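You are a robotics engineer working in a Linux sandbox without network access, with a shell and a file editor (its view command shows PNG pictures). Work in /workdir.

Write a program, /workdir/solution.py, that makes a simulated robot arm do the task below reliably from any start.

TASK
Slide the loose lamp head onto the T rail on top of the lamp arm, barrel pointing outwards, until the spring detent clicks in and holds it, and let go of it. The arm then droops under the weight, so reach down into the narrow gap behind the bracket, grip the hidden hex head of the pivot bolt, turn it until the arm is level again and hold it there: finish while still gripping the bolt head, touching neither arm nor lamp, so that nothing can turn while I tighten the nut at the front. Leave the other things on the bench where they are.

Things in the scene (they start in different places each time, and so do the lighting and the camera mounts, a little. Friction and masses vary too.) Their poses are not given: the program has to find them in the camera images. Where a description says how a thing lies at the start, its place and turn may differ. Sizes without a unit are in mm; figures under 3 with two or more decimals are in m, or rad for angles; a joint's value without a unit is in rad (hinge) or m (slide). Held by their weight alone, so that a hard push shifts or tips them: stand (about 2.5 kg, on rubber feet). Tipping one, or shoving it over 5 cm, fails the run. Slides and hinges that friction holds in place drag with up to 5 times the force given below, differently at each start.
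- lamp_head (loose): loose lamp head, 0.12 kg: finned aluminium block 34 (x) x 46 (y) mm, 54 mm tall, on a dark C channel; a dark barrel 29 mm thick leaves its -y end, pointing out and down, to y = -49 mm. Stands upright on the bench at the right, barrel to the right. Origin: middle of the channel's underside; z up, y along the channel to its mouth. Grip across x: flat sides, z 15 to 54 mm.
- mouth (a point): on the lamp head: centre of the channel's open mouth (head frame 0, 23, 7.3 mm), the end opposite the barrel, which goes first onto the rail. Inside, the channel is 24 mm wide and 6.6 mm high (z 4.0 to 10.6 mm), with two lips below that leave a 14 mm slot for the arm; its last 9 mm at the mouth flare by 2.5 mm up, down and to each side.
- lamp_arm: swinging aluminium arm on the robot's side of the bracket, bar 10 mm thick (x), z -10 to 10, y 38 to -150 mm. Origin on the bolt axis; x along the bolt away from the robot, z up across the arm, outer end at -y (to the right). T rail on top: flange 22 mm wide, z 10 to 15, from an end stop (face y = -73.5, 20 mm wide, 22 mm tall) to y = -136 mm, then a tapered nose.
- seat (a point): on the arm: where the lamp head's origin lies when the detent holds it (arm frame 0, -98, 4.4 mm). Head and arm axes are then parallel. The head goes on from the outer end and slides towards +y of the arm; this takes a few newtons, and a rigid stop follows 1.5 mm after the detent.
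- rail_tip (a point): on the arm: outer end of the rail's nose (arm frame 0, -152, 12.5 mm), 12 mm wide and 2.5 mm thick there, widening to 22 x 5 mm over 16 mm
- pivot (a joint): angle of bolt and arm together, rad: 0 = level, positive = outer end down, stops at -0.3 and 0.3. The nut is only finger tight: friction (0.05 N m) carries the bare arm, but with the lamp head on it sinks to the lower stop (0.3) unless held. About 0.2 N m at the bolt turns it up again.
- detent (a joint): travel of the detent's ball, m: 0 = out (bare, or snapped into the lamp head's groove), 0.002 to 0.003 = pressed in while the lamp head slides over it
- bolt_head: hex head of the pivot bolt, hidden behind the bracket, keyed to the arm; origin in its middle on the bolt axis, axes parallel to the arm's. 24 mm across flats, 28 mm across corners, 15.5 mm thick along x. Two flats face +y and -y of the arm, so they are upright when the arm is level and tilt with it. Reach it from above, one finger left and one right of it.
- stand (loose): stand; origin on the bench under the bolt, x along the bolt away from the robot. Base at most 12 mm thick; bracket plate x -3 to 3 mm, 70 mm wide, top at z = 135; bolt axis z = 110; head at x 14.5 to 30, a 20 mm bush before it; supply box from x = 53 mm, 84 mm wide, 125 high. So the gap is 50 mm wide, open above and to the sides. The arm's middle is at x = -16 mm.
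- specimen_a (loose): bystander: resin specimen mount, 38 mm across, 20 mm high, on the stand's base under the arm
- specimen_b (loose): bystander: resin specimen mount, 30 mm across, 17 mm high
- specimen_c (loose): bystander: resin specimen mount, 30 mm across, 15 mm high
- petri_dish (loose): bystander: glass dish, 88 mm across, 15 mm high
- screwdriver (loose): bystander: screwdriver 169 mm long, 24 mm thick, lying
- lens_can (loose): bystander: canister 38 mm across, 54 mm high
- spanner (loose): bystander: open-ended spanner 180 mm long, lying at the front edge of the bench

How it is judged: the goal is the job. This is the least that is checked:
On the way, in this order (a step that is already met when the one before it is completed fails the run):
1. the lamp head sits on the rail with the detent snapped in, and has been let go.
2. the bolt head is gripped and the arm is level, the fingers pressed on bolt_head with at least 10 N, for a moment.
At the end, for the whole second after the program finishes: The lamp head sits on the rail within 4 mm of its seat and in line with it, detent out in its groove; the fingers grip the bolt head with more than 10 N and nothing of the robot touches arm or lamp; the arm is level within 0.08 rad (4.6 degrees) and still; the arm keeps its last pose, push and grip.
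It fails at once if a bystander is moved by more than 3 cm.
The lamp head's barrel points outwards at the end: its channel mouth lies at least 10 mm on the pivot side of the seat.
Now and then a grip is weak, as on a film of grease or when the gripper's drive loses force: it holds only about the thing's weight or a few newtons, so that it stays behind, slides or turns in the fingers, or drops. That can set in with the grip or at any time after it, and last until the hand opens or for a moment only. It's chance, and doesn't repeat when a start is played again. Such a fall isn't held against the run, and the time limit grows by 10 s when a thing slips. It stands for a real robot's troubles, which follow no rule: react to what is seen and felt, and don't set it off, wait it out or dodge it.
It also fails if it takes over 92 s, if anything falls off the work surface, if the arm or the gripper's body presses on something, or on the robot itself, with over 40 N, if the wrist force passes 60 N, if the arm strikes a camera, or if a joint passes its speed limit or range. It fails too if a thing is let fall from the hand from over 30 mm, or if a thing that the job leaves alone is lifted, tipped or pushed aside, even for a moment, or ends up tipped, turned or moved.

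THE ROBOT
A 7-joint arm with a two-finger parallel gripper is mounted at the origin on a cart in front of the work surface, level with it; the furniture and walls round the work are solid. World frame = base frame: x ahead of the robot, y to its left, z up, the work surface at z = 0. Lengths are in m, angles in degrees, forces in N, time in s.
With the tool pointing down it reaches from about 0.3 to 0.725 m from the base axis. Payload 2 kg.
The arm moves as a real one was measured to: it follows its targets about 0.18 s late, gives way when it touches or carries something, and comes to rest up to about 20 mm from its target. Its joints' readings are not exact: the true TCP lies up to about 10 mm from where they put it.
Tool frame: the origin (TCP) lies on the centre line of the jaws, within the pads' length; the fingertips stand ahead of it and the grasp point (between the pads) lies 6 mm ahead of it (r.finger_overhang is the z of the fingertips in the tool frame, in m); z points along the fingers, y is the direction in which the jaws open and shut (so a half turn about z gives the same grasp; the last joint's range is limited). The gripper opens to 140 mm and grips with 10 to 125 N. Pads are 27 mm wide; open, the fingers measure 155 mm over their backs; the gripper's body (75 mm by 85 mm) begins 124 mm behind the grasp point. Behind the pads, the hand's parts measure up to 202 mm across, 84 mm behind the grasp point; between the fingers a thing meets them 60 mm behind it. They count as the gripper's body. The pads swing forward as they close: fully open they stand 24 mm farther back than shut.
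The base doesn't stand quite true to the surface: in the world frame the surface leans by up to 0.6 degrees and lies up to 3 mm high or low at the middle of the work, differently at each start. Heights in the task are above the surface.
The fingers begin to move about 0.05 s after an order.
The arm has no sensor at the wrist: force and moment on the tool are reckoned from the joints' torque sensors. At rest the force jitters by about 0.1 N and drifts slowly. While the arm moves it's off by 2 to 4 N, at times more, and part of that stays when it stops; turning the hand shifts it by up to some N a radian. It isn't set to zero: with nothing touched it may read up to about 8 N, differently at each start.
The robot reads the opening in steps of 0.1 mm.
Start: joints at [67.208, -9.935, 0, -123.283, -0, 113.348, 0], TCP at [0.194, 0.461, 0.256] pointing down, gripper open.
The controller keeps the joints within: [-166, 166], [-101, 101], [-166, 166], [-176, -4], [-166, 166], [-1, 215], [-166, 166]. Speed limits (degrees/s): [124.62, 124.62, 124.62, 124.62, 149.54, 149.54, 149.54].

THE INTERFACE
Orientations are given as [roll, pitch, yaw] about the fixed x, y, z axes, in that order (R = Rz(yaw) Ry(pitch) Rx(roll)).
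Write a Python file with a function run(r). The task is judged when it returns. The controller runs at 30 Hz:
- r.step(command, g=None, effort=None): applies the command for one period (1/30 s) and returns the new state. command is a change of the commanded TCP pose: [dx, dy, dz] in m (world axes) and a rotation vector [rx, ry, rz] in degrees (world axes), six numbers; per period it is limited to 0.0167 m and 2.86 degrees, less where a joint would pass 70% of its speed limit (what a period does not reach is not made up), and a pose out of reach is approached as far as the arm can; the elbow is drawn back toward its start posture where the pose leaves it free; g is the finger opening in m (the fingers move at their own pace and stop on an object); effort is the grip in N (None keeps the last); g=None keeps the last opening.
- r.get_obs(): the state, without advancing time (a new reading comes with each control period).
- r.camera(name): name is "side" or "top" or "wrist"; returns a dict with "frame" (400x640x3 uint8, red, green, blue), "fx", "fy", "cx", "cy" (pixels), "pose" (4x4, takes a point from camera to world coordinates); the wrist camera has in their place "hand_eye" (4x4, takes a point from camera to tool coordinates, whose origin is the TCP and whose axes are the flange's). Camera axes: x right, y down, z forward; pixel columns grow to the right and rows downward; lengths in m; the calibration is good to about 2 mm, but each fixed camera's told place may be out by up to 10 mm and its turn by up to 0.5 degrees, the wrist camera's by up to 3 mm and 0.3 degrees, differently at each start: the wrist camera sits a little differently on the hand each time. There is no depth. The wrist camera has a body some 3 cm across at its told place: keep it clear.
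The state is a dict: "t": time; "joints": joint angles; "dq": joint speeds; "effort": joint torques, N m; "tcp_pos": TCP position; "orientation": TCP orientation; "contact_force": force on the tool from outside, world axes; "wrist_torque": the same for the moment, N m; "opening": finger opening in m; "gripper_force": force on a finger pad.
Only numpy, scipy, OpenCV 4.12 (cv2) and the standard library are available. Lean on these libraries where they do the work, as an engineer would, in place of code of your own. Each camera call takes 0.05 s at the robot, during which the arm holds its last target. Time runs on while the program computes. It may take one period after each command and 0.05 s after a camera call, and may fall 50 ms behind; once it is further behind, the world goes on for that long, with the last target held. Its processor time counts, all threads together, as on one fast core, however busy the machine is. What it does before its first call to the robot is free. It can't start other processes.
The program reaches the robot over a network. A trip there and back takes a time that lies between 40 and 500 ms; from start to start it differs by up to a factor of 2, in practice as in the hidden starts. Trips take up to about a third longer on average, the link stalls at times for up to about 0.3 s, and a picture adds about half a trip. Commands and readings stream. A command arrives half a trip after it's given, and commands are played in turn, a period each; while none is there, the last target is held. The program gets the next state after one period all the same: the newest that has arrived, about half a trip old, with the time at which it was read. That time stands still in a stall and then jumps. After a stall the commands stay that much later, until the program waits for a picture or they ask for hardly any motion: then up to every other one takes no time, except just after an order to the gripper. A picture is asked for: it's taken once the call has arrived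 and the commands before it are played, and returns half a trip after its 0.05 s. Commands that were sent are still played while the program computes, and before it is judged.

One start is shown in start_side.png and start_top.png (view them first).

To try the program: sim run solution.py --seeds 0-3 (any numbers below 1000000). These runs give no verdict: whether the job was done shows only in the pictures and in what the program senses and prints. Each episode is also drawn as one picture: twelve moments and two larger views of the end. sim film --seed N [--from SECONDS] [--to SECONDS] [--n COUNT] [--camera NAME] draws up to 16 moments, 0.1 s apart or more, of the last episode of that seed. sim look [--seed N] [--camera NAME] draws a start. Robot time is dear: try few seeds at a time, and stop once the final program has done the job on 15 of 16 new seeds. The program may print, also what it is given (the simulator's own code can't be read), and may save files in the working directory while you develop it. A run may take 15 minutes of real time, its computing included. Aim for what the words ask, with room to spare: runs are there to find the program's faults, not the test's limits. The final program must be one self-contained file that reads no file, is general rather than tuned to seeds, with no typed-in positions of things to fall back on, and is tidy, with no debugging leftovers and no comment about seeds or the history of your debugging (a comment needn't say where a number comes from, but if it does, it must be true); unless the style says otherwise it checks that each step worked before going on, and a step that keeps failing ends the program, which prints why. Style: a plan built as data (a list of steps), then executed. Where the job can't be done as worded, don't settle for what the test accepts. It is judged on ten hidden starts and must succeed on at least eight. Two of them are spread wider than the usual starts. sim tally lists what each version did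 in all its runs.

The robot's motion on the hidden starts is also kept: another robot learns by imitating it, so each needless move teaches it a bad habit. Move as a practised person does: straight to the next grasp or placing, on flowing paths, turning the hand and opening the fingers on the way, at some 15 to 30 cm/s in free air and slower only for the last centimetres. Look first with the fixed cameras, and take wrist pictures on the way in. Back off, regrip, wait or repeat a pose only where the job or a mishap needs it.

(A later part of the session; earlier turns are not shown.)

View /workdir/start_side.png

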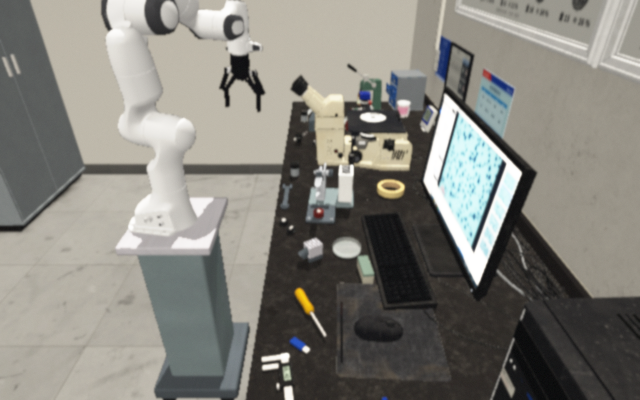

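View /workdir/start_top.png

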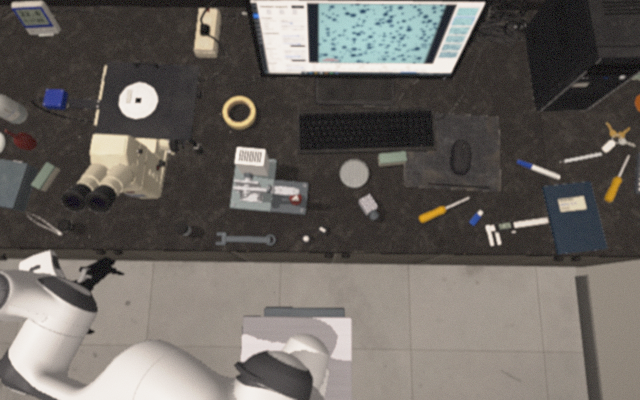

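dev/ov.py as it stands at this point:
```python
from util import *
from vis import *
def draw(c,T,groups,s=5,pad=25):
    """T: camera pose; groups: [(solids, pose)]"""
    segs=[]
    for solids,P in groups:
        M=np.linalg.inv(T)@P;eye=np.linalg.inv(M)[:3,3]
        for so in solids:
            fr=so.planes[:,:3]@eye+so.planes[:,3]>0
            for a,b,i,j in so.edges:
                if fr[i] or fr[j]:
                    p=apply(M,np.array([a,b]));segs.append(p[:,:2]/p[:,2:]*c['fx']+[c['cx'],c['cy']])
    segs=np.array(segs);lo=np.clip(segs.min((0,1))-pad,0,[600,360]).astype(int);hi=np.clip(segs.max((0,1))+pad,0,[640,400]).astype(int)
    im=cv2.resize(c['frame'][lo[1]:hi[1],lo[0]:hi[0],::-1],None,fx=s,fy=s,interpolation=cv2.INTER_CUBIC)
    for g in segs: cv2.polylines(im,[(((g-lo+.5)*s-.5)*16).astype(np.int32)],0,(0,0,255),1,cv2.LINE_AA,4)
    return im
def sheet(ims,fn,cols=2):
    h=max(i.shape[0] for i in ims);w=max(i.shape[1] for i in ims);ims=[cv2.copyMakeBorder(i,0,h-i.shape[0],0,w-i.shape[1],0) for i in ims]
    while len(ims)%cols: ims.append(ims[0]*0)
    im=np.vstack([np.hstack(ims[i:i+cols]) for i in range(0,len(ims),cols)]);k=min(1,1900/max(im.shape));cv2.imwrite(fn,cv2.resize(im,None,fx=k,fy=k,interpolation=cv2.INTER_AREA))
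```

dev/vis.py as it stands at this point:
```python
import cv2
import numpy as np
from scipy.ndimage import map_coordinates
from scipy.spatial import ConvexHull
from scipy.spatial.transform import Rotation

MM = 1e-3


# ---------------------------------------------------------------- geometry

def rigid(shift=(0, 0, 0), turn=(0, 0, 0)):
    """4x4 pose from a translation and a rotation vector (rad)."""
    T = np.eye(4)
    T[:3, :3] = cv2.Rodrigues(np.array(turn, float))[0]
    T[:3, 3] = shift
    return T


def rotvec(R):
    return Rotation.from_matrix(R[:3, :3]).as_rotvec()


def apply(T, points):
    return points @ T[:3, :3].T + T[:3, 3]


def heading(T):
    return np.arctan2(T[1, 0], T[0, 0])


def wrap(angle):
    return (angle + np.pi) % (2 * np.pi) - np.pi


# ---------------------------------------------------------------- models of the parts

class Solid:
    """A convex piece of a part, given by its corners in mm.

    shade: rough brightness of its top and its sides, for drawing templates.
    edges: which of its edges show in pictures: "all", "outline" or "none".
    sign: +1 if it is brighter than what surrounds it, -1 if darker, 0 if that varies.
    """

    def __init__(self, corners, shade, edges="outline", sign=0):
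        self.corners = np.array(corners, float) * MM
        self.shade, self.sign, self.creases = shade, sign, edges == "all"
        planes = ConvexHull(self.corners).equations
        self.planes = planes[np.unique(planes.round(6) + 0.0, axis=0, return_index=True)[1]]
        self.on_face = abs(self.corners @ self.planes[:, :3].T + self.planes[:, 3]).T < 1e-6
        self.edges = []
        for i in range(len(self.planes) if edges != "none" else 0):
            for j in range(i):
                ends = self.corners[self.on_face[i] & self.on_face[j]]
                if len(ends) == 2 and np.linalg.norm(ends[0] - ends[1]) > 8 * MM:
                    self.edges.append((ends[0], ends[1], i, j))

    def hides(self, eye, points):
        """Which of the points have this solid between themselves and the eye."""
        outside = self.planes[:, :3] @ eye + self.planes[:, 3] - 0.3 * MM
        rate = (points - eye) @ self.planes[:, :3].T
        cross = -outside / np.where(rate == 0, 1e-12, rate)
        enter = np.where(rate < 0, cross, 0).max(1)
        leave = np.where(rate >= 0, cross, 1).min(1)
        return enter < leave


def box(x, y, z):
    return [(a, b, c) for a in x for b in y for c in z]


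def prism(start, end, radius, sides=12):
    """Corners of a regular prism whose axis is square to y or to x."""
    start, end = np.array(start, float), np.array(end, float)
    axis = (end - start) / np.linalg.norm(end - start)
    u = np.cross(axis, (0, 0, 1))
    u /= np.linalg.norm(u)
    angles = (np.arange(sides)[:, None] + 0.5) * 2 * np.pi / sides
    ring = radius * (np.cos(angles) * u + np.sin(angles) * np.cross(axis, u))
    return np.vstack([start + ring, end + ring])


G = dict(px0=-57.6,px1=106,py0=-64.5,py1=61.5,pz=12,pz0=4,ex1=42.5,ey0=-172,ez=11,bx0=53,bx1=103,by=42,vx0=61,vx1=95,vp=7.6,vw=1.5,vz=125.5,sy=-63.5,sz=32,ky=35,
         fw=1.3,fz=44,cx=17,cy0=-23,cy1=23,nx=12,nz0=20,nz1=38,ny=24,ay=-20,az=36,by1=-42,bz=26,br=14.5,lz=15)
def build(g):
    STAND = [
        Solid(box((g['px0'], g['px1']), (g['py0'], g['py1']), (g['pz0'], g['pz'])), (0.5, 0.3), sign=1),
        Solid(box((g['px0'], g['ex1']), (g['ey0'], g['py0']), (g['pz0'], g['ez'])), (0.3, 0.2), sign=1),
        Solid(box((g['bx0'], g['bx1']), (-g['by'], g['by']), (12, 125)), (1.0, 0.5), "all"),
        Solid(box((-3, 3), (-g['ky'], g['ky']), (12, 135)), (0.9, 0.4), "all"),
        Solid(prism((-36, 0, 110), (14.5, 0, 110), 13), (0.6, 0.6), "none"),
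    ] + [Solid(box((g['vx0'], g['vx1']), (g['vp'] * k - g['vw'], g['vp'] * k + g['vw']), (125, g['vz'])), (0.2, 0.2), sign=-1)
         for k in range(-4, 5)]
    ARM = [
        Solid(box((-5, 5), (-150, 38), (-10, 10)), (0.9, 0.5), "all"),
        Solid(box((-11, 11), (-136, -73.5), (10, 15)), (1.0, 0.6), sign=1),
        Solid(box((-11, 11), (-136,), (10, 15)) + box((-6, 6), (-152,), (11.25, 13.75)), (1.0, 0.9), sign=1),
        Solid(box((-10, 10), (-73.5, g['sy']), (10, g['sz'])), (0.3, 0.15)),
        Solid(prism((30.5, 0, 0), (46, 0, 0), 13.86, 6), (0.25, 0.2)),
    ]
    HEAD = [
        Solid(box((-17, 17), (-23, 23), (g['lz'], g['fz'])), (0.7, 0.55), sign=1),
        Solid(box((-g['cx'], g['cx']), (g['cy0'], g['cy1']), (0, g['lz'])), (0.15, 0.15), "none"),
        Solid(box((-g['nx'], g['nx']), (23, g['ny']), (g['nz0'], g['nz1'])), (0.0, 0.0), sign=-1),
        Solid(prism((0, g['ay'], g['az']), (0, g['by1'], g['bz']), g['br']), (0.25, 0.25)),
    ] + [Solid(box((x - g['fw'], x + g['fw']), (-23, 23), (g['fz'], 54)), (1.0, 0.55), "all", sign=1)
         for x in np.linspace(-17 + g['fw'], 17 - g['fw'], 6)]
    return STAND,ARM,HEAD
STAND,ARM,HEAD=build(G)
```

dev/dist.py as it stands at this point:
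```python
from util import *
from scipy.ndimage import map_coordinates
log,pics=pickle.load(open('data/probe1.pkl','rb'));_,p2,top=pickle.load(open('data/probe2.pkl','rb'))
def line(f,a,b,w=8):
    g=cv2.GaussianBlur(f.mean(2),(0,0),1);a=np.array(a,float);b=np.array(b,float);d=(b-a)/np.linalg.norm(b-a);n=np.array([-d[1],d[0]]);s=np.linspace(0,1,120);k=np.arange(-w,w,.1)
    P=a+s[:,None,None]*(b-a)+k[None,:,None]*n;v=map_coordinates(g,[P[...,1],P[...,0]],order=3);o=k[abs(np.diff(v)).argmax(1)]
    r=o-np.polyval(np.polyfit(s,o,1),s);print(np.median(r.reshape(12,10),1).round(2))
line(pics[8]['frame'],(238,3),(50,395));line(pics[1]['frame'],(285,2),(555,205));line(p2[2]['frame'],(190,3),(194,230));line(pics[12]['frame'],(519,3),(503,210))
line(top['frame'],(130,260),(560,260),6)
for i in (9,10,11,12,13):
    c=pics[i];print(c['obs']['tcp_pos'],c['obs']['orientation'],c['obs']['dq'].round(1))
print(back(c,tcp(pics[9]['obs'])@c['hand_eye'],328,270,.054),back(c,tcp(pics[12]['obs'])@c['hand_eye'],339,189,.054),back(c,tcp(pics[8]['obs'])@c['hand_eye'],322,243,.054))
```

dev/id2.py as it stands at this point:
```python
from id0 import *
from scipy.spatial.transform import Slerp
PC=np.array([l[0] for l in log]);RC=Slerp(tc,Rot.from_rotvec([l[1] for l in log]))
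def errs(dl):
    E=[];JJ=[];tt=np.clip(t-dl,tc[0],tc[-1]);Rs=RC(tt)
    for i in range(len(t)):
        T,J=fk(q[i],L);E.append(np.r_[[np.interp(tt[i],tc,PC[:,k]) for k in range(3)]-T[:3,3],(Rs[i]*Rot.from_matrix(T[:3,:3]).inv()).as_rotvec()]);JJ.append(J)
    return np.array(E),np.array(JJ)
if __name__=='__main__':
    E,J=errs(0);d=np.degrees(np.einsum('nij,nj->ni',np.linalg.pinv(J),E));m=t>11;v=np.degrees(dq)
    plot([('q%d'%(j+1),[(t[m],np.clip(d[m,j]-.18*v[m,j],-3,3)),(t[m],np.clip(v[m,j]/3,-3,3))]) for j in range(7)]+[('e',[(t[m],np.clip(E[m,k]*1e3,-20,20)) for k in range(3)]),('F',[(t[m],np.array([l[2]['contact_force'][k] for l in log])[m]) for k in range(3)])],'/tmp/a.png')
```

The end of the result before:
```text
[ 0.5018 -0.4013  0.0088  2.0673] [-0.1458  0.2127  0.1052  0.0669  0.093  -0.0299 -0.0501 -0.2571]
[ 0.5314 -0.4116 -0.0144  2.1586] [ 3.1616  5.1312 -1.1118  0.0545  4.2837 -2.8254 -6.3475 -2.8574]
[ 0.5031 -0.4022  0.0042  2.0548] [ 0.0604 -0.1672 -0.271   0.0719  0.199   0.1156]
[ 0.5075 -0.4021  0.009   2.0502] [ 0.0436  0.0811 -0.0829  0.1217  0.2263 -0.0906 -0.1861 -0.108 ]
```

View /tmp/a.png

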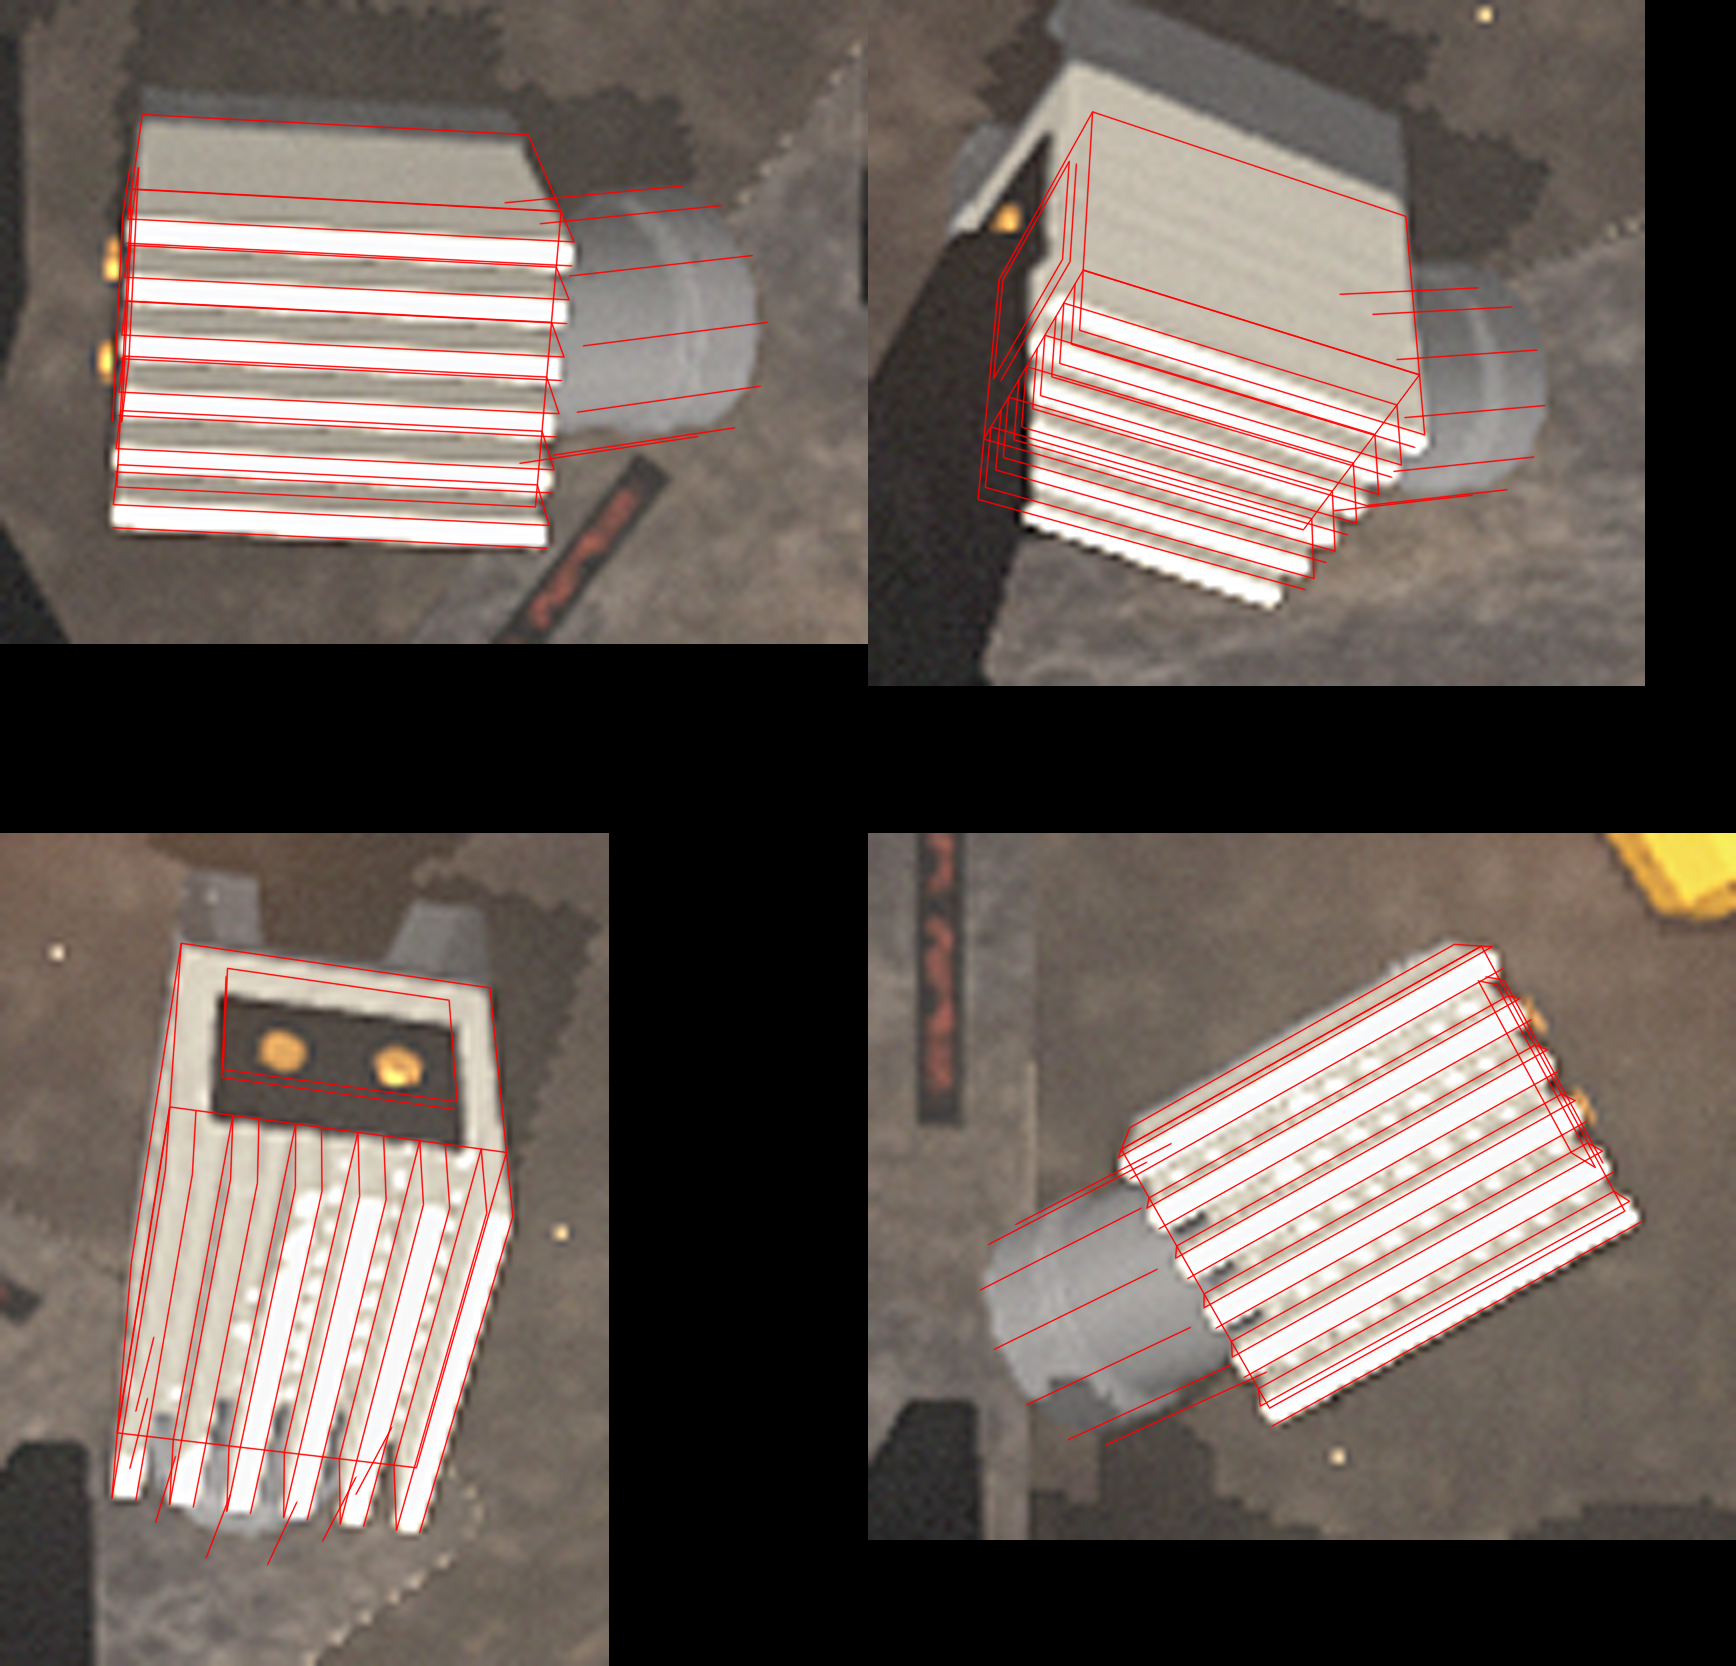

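```bash
cd /workdir/dev; python3 - <<'E'
s=open('vis.py').read()
s=s.replace('''edges: which of its edges show in pictures: "all", "outline" or "none".''','''edges: which of its edges show in pictures: "outline", "top", "both" or "none".''')
s=s.replace('self.shade, self.sign, self.creases = shade, sign, edges == "all"','self.shade, self.sign, self.kind = shade, sign, edges')
s=s.replace('> 8 * MM','> 2 * MM')
s=s.replace('''(0.5, 0.3), sign=1''','''(0.5, 0.3), sign=1''').replace('''(1.0, 0.55), "all", sign=1''','''(1.0, 0.55), "top", sign=1''').replace('"all"','"both"')
s=s.replace("nx=12,nz0=20,nz1=38","nx=13,nz0=24,nz1=44").replace("ay=-20,az=36,by1=-42,bz=26,br=14.5","ay=-22,az=36,by1=-39,bz=21,br=14.5")
s+='''
ARM_ON_STAND = np.array([-16, 0, 110]) * MM


def arm_pose(pivot):
    """Pose of the arm in the stand's frame."""
    return rigid(ARM_ON_STAND, (pivot, 0, 0))


# ---------------------------------------------------------------- pictures

class View:
    """A picture together with the pose of the camera that took it."""

    def __init__(self, shot, pose):
        self.pose, self.eye, self.inverse = pose, pose[:3, 3], np.linalg.inv(pose)
        self.focal = np.array([shot["fx"], shot["fy"]])
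        self.centre = np.array([shot["cx"], shot["cy"]])
        self.frame = shot["frame"]
        self.grey = self.frame.astype(np.float32) @ np.float32([0.2, 0.3, 0.5])
        self.free = np.ones(self.grey.shape, bool)
        if "hand_eye" in shot:
            self.free = ~self.fingers()

    def fingers(self):
        """Mask of the gripper: the black shape that reaches into the wrist picture from below."""
        smooth = cv2.medianBlur(self.frame.max(2), 5)
        dark = np.uint8(smooth < 1.25 * np.median(smooth[-25:, 300:420]) + 4)
        dark[:205] = 0
        labels = cv2.connectedComponents(cv2.morphologyEx(dark, cv2.MORPH_OPEN, np.ones((5, 5))))[1]
        hand = np.isin(labels, labels[-1][labels[-1] > 0])
        return cv2.dilate(np.uint8(hand), np.ones((7, 7))) > 0

    def project(self, points):
        p = apply(self.inverse, points)
        return p[..., :2] / p[..., 2:] * self.focal + self.centre

    def ray_at(self, pixel, height):
        """The world point at this height that shows at this pixel."""
        ray = self.pose[:3, :3] @ np.append((pixel - self.centre) / self.focal, 1)
        return self.eye + ray * (height - self.eye[2]) / ray[2]

    def shows(self, pixels):
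        u, v = np.rint(pixels).astype(int).T
        h, w = self.free.shape
        return (u > 3) & (u < w - 4) & (v > 3) & (v < h - 4) & self.free[v.clip(0, h - 1), u.clip(0, w - 1)]


def edge_points(view, solids, pose, blockers=(), spacing=3.0):
    """Points on the visible edges of a part.

    Returns them in the part's frame, with the edge's outward normal in the picture and the
    expected sign of the contrast. blockers: (solids, pose) of other parts that may hide it.
    """
    eye = apply(np.linalg.inv(pose), view.eye)
    rows = []
    for k, solid in enumerate(solids):
        facing = solid.planes[:, :3] @ eye + solid.planes[:, 3] > 0
        for a, b, i, j in solid.edges:
            outline = facing[i] != facing[j]
            top, side = (i, j) if solid.planes[i, 2] > solid.planes[j, 2] else (j, i)
            rim = solid.planes[top, 2] > 0.99 and facing[top]
            if (outline and solid.kind != "top") or (rim and solid.kind != "outline"):
                face = top if facing[top] else side
                thin = solid.kind == "both" and not outline
                rows.append((a, b, solid.middles[face], solid.middles[side] if thin else eye * np.nan,
                             (solid.sign if outline else 1, k, len(rows)), (k, i, j)))
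    a, b, inside, flank, (sign, owner, _), ids = (np.array(c, float).T if n == 4 else np.array(c)
                                             for n, c in enumerate(zip(*rows)))
    pa, pb, pi, pf = (view.project(apply(pose, p)) for p in (a, b, inside, flank))
    length = np.linalg.norm(pb - pa, axis=1)
    normal = (pb - pa) @ [[0, 1], [-1, 0]] / length[:, None].clip(1e-6)
    normal *= np.sign(((pa - pi) * normal).sum(1))[:, None]
    usable = (length > 2.5) & ~(abs(((pf - pa) * normal).sum(1)) < 1.5)
    count = np.where(usable, np.maximum(1, (length - 2) // spacing), 0).astype(int)
    edge = np.repeat(np.arange(len(a)), count)
    along = (np.arange(len(edge)) - (np.cumsum(count) - count)[edge] + 1) / (count[edge] + 1)
    points = a[edge] + along[:, None] * (b - a)[edge]
    seen = view.shows(view.project(apply(pose, points)))
    for k, solid in enumerate(solids):
        seen &= ~solid.hides(eye, points) | (owner[edge] == k) | (sign[edge] < 0) & solid.carries(points)
    for others, their_pose in blockers:
        into = np.linalg.inv(their_pose)
        for solid in others:
            seen &= ~solid.hides(apply(into, view.eye), apply(into @ pose, points))
    edge_points.ids = ids[edge[seen]], along[seen]
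    return points[seen], normal[edge[seen]], sign[edge[seen]]


def best_shift(view, pixels, normals, signs, reach):
    """Shift of the edge points, within reach pixels, that best meets the picture's edges: (score, shift)."""
    if not hasattr(view, "slope"):
        soft = cv2.GaussianBlur(np.log(view.grey + 25), (0, 0), 1.0)
        view.slope = [cv2.Sobel(soft, cv2.CV_32F, dx, 1 - dx, scale=1 / 8) * view.free for dx in (1, 0)]
    steps = np.arange(-reach, reach + 1)
    h, w = view.grey.shape
    u, v = np.rint(pixels).astype(int).T
    at = (v[:, None, None] + steps[:, None]).clip(0, h - 1) * w + (u[:, None, None] + steps).clip(0, w - 1)
    gx, gy = (g.take(at) for g in view.slope)
    nx, ny, signs = (np.float32(c)[:, None, None] for c in (*normals.T, signs))
    drop = -(gx * nx + gy * ny)
    drop = np.where(signs == 0, abs(drop), drop * signs) - 0.5 * abs(gx * ny - gy * nx)
    score = np.tanh(drop.clip(0) / 0.06).sum(0)
    row, col = np.unravel_index(score.argmax(), score.shape)
    return score[row, col], np.array([steps[col], steps[row]])


def find_edges(view, pixels, normals, signs, reach):
    """Look across each model edge for the picture's edge: its offset (px), contrast and bright level."""
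    steps = np.arange(-reach - 1.5, reach + 1.6, 0.5)
    tangents = normals @ [[0, 1], [-1, 0]]
    at = (pixels[:, None, None] + steps[:, None, None] * normals[:, None, None]
          + np.array([-0.8, 0, 0.8])[:, None] * tangents[:, None, None])
    profile = map_coordinates(view.grey, [at[..., 1], at[..., 0]], order=1, mode="nearest").mean(2)
    drop = profile[:, :-4] + profile[:, 1:-3] - profile[:, 3:-1] - profile[:, 4:]
    strength = np.where(signs[:, None] == 0, abs(drop), drop * signs[:, None]) / 2
    left, mid, right = strength[:, :-2], strength[:, 1:-1], strength[:, 2:]
    merit = np.sqrt(mid.clip(0)) * ((mid >= left) & (mid > right)) * np.exp(-0.5 * (steps[3:-3] / reach) ** 2)
    n, k = np.arange(len(pixels)), merit.argmax(1)
    bend = (left - 2 * mid + right)[n, k].clip(None, -1e-6)
    offset = steps[3:-3][k] + (0.25 * (left - right)[n, k] / bend).clip(-0.5, 0.5)
    contrast = np.where(merit[n, k] > 0, drop[n, k + 1] / 2, 0)
    return offset, contrast, np.maximum(profile[n, k], profile[n, k + 6])


def fit(view, parts, place, start, sigma, blockers=(), reaches=(3, 2, 1.5, 1.5), first=None):
    """Fit a model's edges to a picture, to a fraction of a pixel.

    parts: lists of solids; place(x): their poses for the parameters x, which are believed to
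    be zero within sigma. Two more parameters take up the glare that widens bright things.
    Returns x and, for each part, how many edge points matched and how many were in sight.
    """
    n = len(start)
    x = np.r_[start, GLARE]
    mean, weight = np.r_[np.zeros(n), GLARE], np.r_[sigma, 0.1, 0.15] ** -2.0
    for reach in reaches:
        poses = place(x[:n])
        placed = list(zip(parts, poses))
        found = [edge_points(view, solids, pose, placed[:k] + placed[k + 1:] + list(blockers))
                 for k, (solids, pose) in enumerate(placed)]
        normals, signs = (np.concatenate([f[k] for f in found]) for k in (1, 2))

        def pixels(x):
            return np.vstack([view.project(apply(pose, f[0])) for pose, f in zip(place(x), found)])

        here = pixels(x[:n])
        offset, contrast, bright = find_edges(view, here, normals, signs, reach)
        J = np.column_stack([((pixels(x[:n] + 1e-5 * e) - here) * normals).sum(1) / 1e-5 for e in np.eye(n)]
                            + [np.sign(contrast), np.sign(contrast) * ((bright - 225) / 25).clip(0, 1)])
        offset = offset - J[:, n:] @ x[n:]
        trust = ((abs(contrast) - 5) / 25).clip(0, 1)
        step = np.zeros(n + 2)
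        for scale in (reach, reach / 2, reach / 4, reach / 4):
            w = trust / (1 + ((offset - J @ step) / scale) ** 2) ** 2 / 0.5 ** 2
            H = J.T @ (w[:, None] * J) + np.diag(weight)
            step = np.linalg.solve(H, J.T @ (w * offset) + weight * (mean - x))
        x = x + step
    good = (abs(offset - J @ step) < 0.7) & (abs(contrast) > 8)
    split = np.split(good, np.cumsum([len(f[0]) for f in found])[:-1])
    fit.debug = dict(here=here, normals=normals, offset=offset, res=offset - J @ step, good=good, w=w, glare=x[n:], sd=np.sqrt(np.diag(np.linalg.inv(H))), contrast=contrast, bright=bright)
    return x[:n], [(int(g.sum()), len(g)) for g in split]

GLARE=(0.0,0.25)
'''
s=s.replace("        self.edges = []\n","        self.middles = np.array([self.corners[on].mean(0) for on in self.on_face])\n        self.edges = []\n")
s=s.replace(" | (sign[edge] < 0) & solid.carries(points)","")
open('vis.py','w').write(s)
E
cat >> ov.py <<'E'
def dots(view,d=None,s=4,pad=15):
    d=d or fit.debug;P=d['here'];lo=np.clip(P.min(0)-pad,0,[600,360]).astype(int);hi=np.clip(P.max(0)+pad,0,[640,400]).astype(int)
    f=view.frame[...,::-1].copy();f[~view.free,0]=120
    im=cv2.resize(f[lo[1]:hi[1],lo[0]:hi[0]],None,fx=s,fy=s,interpolation=cv2.INTER_CUBIC)
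    for p,g in zip(P,d['good']): cv2.circle(im,tuple((((p-lo+.5)*s-.5)*16).astype(int).tolist()),28,(0,200,0) if g else (0,0,255),-1,cv2.LINE_AA,4)
    return im
E
cat > t1.py <<'E'
from ov import *
import time
_,p1=pickle.load(open('data/probe1.pkl','rb'));_,p2,top=pickle.load(open('data/probe2.pkl','rb'))
def locate(view,S,reach=20):
    pts,nr,sg=edge_points(view,STAND,S,[(ARM,S@arm_pose(0))],5)
    sc,sh=best_shift(view,view.project(apply(S,pts)),nr,sg,reach)
    c=apply(S,pts).mean(0);S=rigid(view.ray_at(view.project(c)+sh,c[2])-c)@S
    sig=[.01,.01,.008,.012,.012,.03]
    x,m=fit(view,[STAND],lambda x:[S@rigid(x[:3],x[3:6])],np.zeros(6),sig,[(ARM,S@arm_pose(0))],(4,3,2))
    S1=S@rigid(x[:3],x[3:6]);best=[]
    for pv in np.arange(-.3,.31,.02):
        P=S1@arm_pose(pv);pts,nr,sg=edge_points(view,ARM,P,[],4);best.append((best_shift(view,view.project(apply(P,pts)),nr,sg,1)[0]/(len(pts)+10),pv))
    pl=lambda x:[S@rigid(x[:3],x[3:6]),S@rigid(x[:3],x[3:6])@arm_pose(x[6])]
    x,m=fit(view,[STAND,ARM],pl,np.r_[x,max(best)[1]],sig+[.3])
    return pl(x)[0],x[6],m
if __name__=='__main__':
  ims=[];out=[]
  for pics,idx,S in ((p1,range(8),rigid((.536,.186,0),(0,0,.128))),(p2,(0,2,3,4,5),rigid((.548,.18,0),(0,0,-.17)))):
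    for i in idx:
        c=pics[i];t0=time.time();v=View(c,tcp(c['obs'])@c['hand_eye']);S1,pv,m=locate(v,S)
        print(i,S1[:3,3]*1e3,np.degrees(rotvec(S1)),round(pv,3),m,fit.debug['glare'],round(time.time()-t0,2));ims.append(dots(v,s=3));out.append((c,S1,pv))
  sheet(ims[:6],'/tmp/a.png',3);sheet(ims[6:],'/tmp/b.png',3);pickle.dump(out,open('data/standfits.pkl','wb'))
E
python3 t1.py
```

View /tmp/a.png

View /tmp/b.png

```text
0 [545.935  180.8493   1.5725] [-0.2249 -1.4153  7.1408] -0.087 [(185, 202), (117, 163)] [-0.1697  0.1362] 0.09
1 [540.6111 187.2262   3.3115] [ 0.0846 -0.4257  7.1796] -0.088 [(297, 353), (104, 175)] [-0.0404  0.1666] 0.09
2 [545.9151 192.5008   1.2288] [ 0.2045 -1.1118  7.8515] -0.076 [(220, 364), (88, 198)] [0.0213 0.1776] 0.09
3 [539.6749 184.5162   1.7018] [-0.1266 -1.044   7.4921] -0.087 [(330, 380), (145, 205)] [-0.212   0.1646] 0.09
4 [536.3912 183.0898   0.685 ] [-0.2766 -1.1018  6.9053] -0.141 [(453, 504), (100, 149)] [-0.2786  0.1609] 0.09
5 [532.169  182.3431  -5.1895] [-0.5144 -0.2165  7.4023] -0.079 [(349, 410), (128, 158)] [-0.2203 -0.0026] 0.09
6 [536.2998 184.0658  -1.673 ] [-0.2157 -1.3763  7.3323] -0.165 [(175, 227), (52, 147)] [-0.1287  0.3007] 0.1
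7 [541.2025 180.5126  -9.2299] [-0.0862  0.4989  7.1345] -0.091 [(54, 65), (93, 202)] [-0.1415  0.2214] 0.12
0 [578.0878 189.4674  -1.8789] [ 1.1926 -0.5888 -8.2519] -0.003 [(128, 244), (49, 144)] [-0.0758  0.2779] 0.08
2 [565.1913 192.8786   0.3621] [-0.4719 -0.9422 -8.8339] 0.082 [(175, 197), (61, 96)] [0.0848 0.4772] 0.09
3 [565.8747 193.2399   4.2861] [ 3.2644 -1.622  -8.8833] -0.065 [(298, 517), (92, 173)] [-0.1108  0.2705] 0.1
4 [564.1921 192.5212   4.7156] [ 2.8387 -1.5999 -8.7898] -0.018 [(250, 364), (81, 149)] [-0.066   0.0418] 0.09
5 [566.4847 192.5531   6.4204] [ 2.336  -2.0478 -8.9364] -0.07 [(230, 357), (116, 200)] [-0.0641  0.0317] 0.1
```

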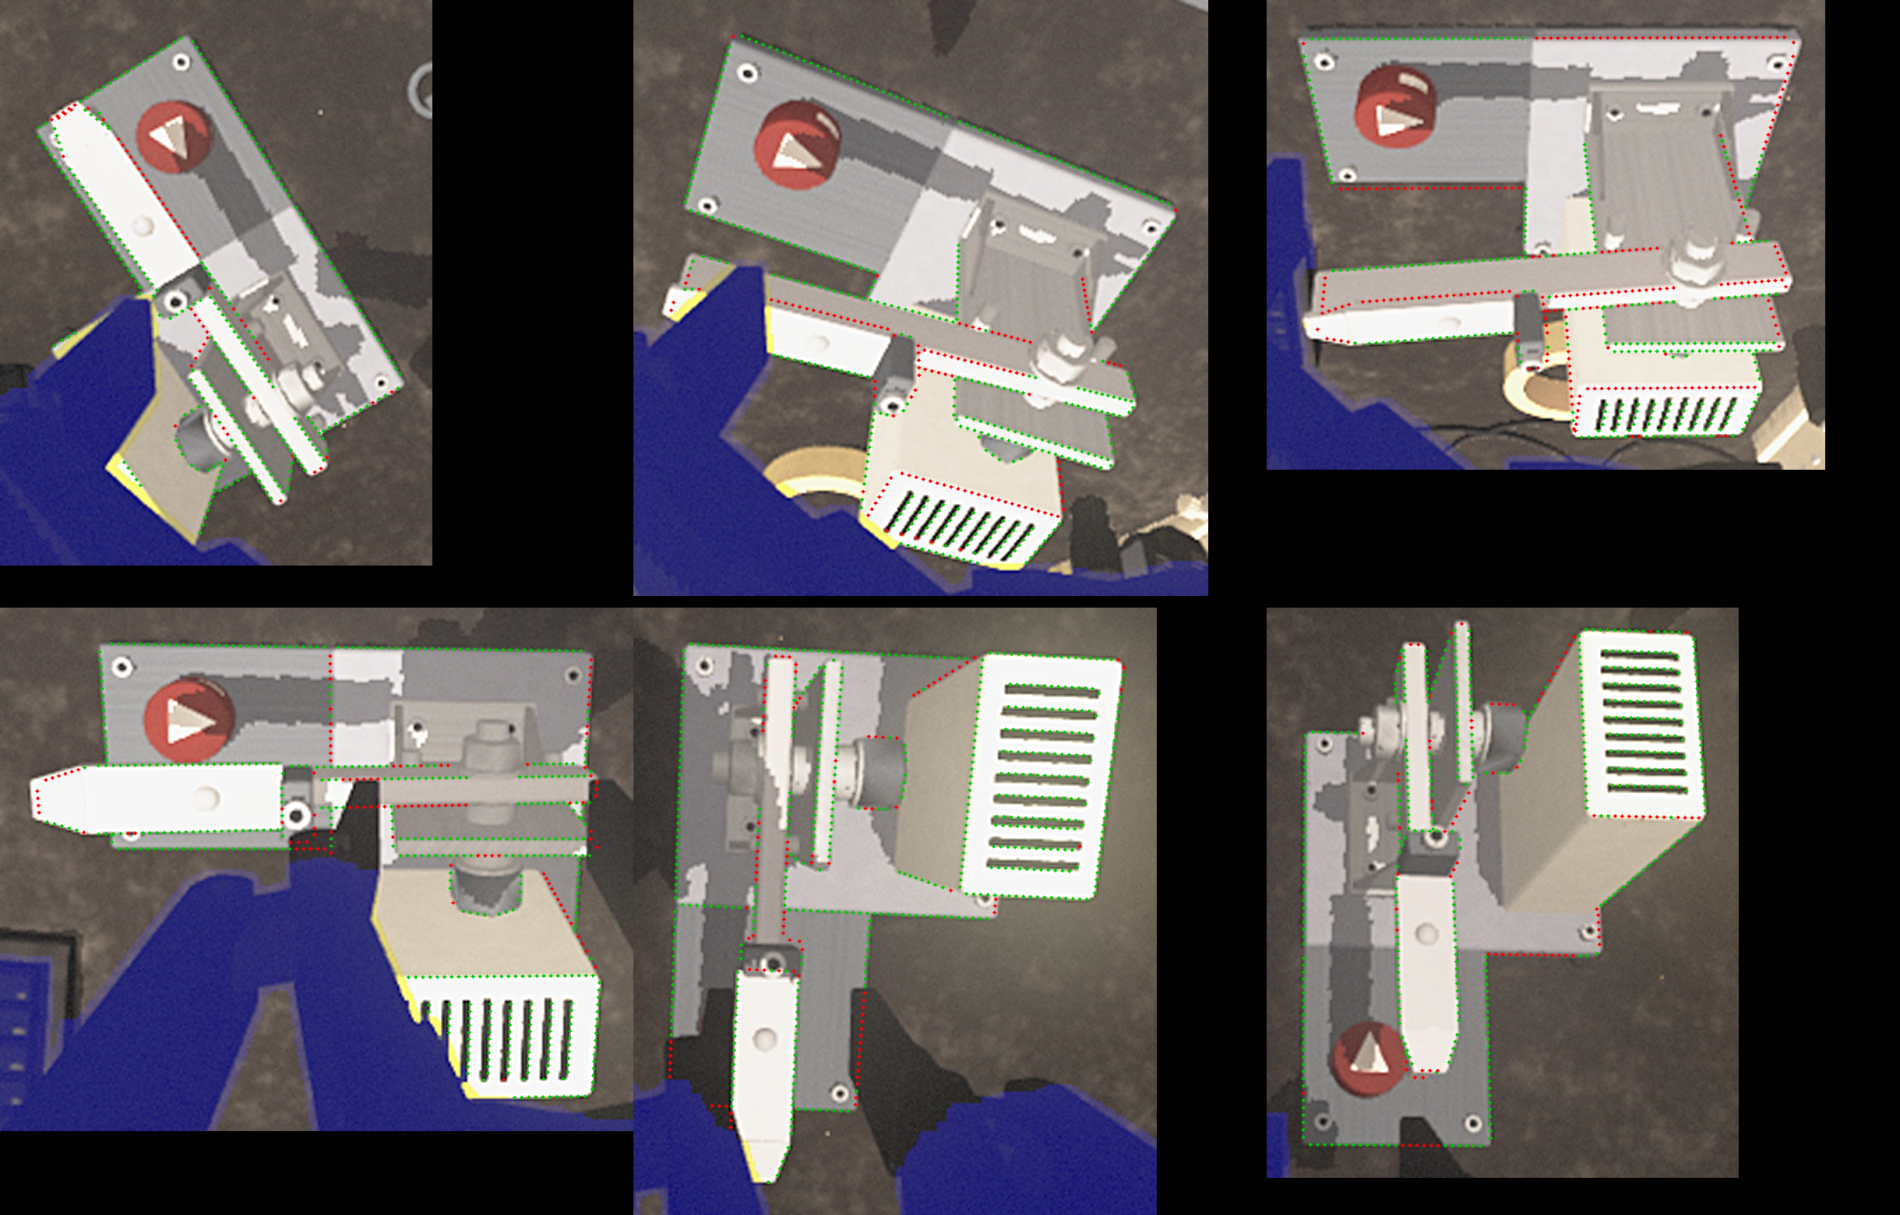

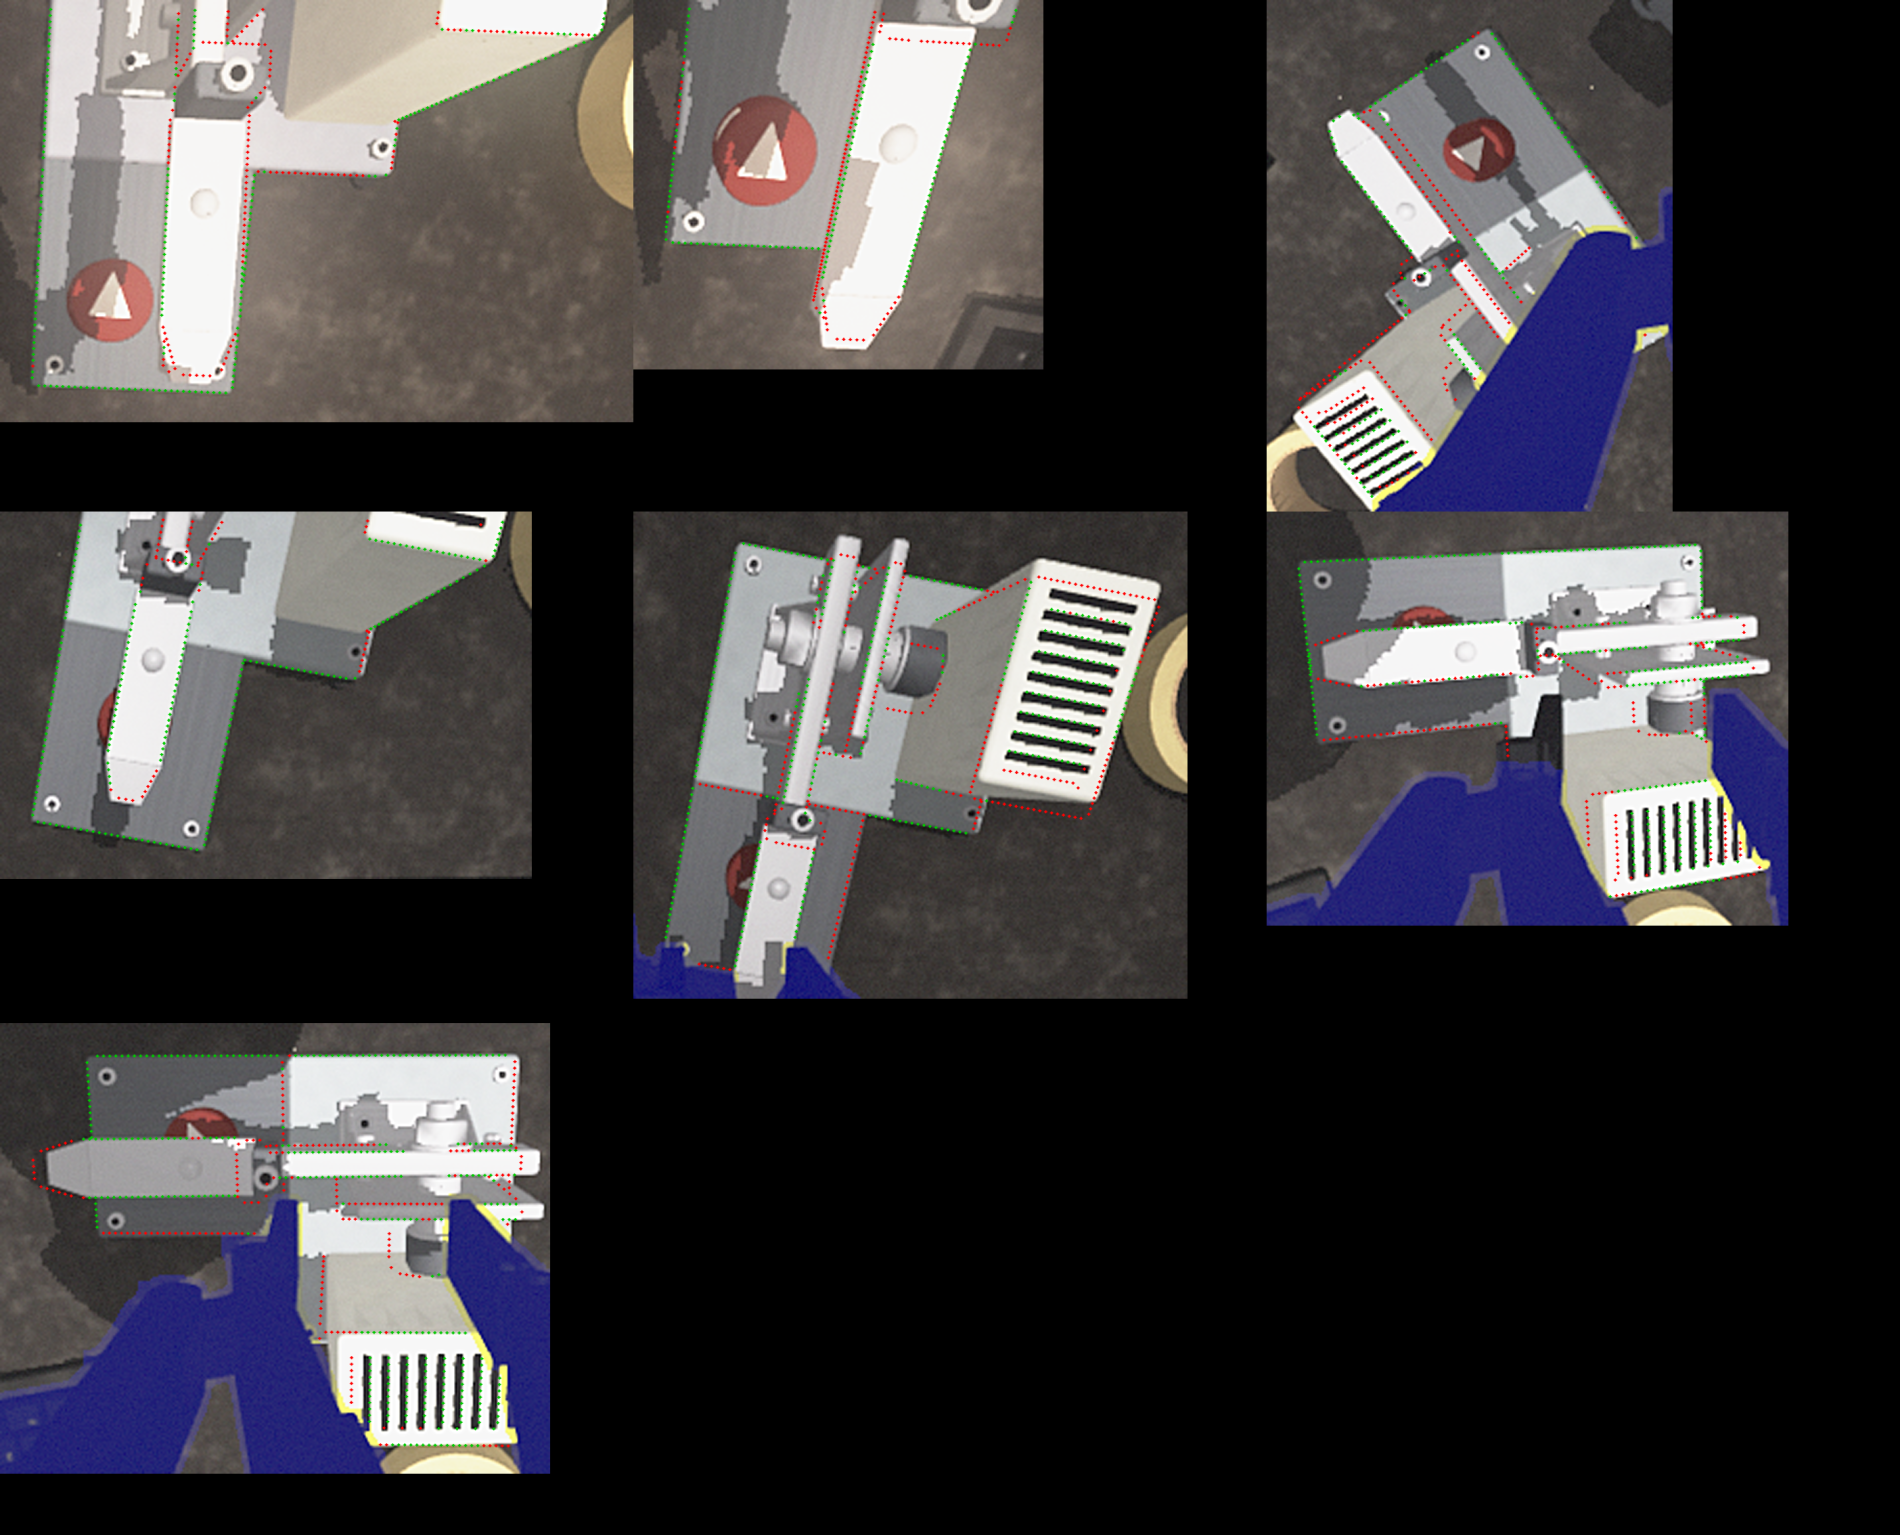

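```bash
cd /workdir/dev; python3 - <<'E'
from ov import *
_,p1=pickle.load(open('data/probe1.pkl','rb'));_,p2,top=pickle.load(open('data/probe2.pkl','rb'))
ims=[]
for c in (p1[6],p1[8],p2[2]):
    im=cv2.resize(np.clip(c['frame'][200:,:,::-1]*2.5,0,255).astype(np.uint8),None,fx=2.5,fy=2.5)
    for x in range(0,640,50): cv2.line(im,(int(x*2.5),0),(int(x*2.5),500),(0,160,0));cv2.putText(im,str(x),(int(x*2.5),12),0,.5,(0,0,255))
    for y in range(200,400,50): cv2.line(im,(0,int((y-200)*2.5)),(1600,int((y-200)*2.5)),(0,160,0))
    ims.append(im)
cv2.imwrite('/tmp/a.png',np.vstack(ims))
E
```

View /tmp/a.png

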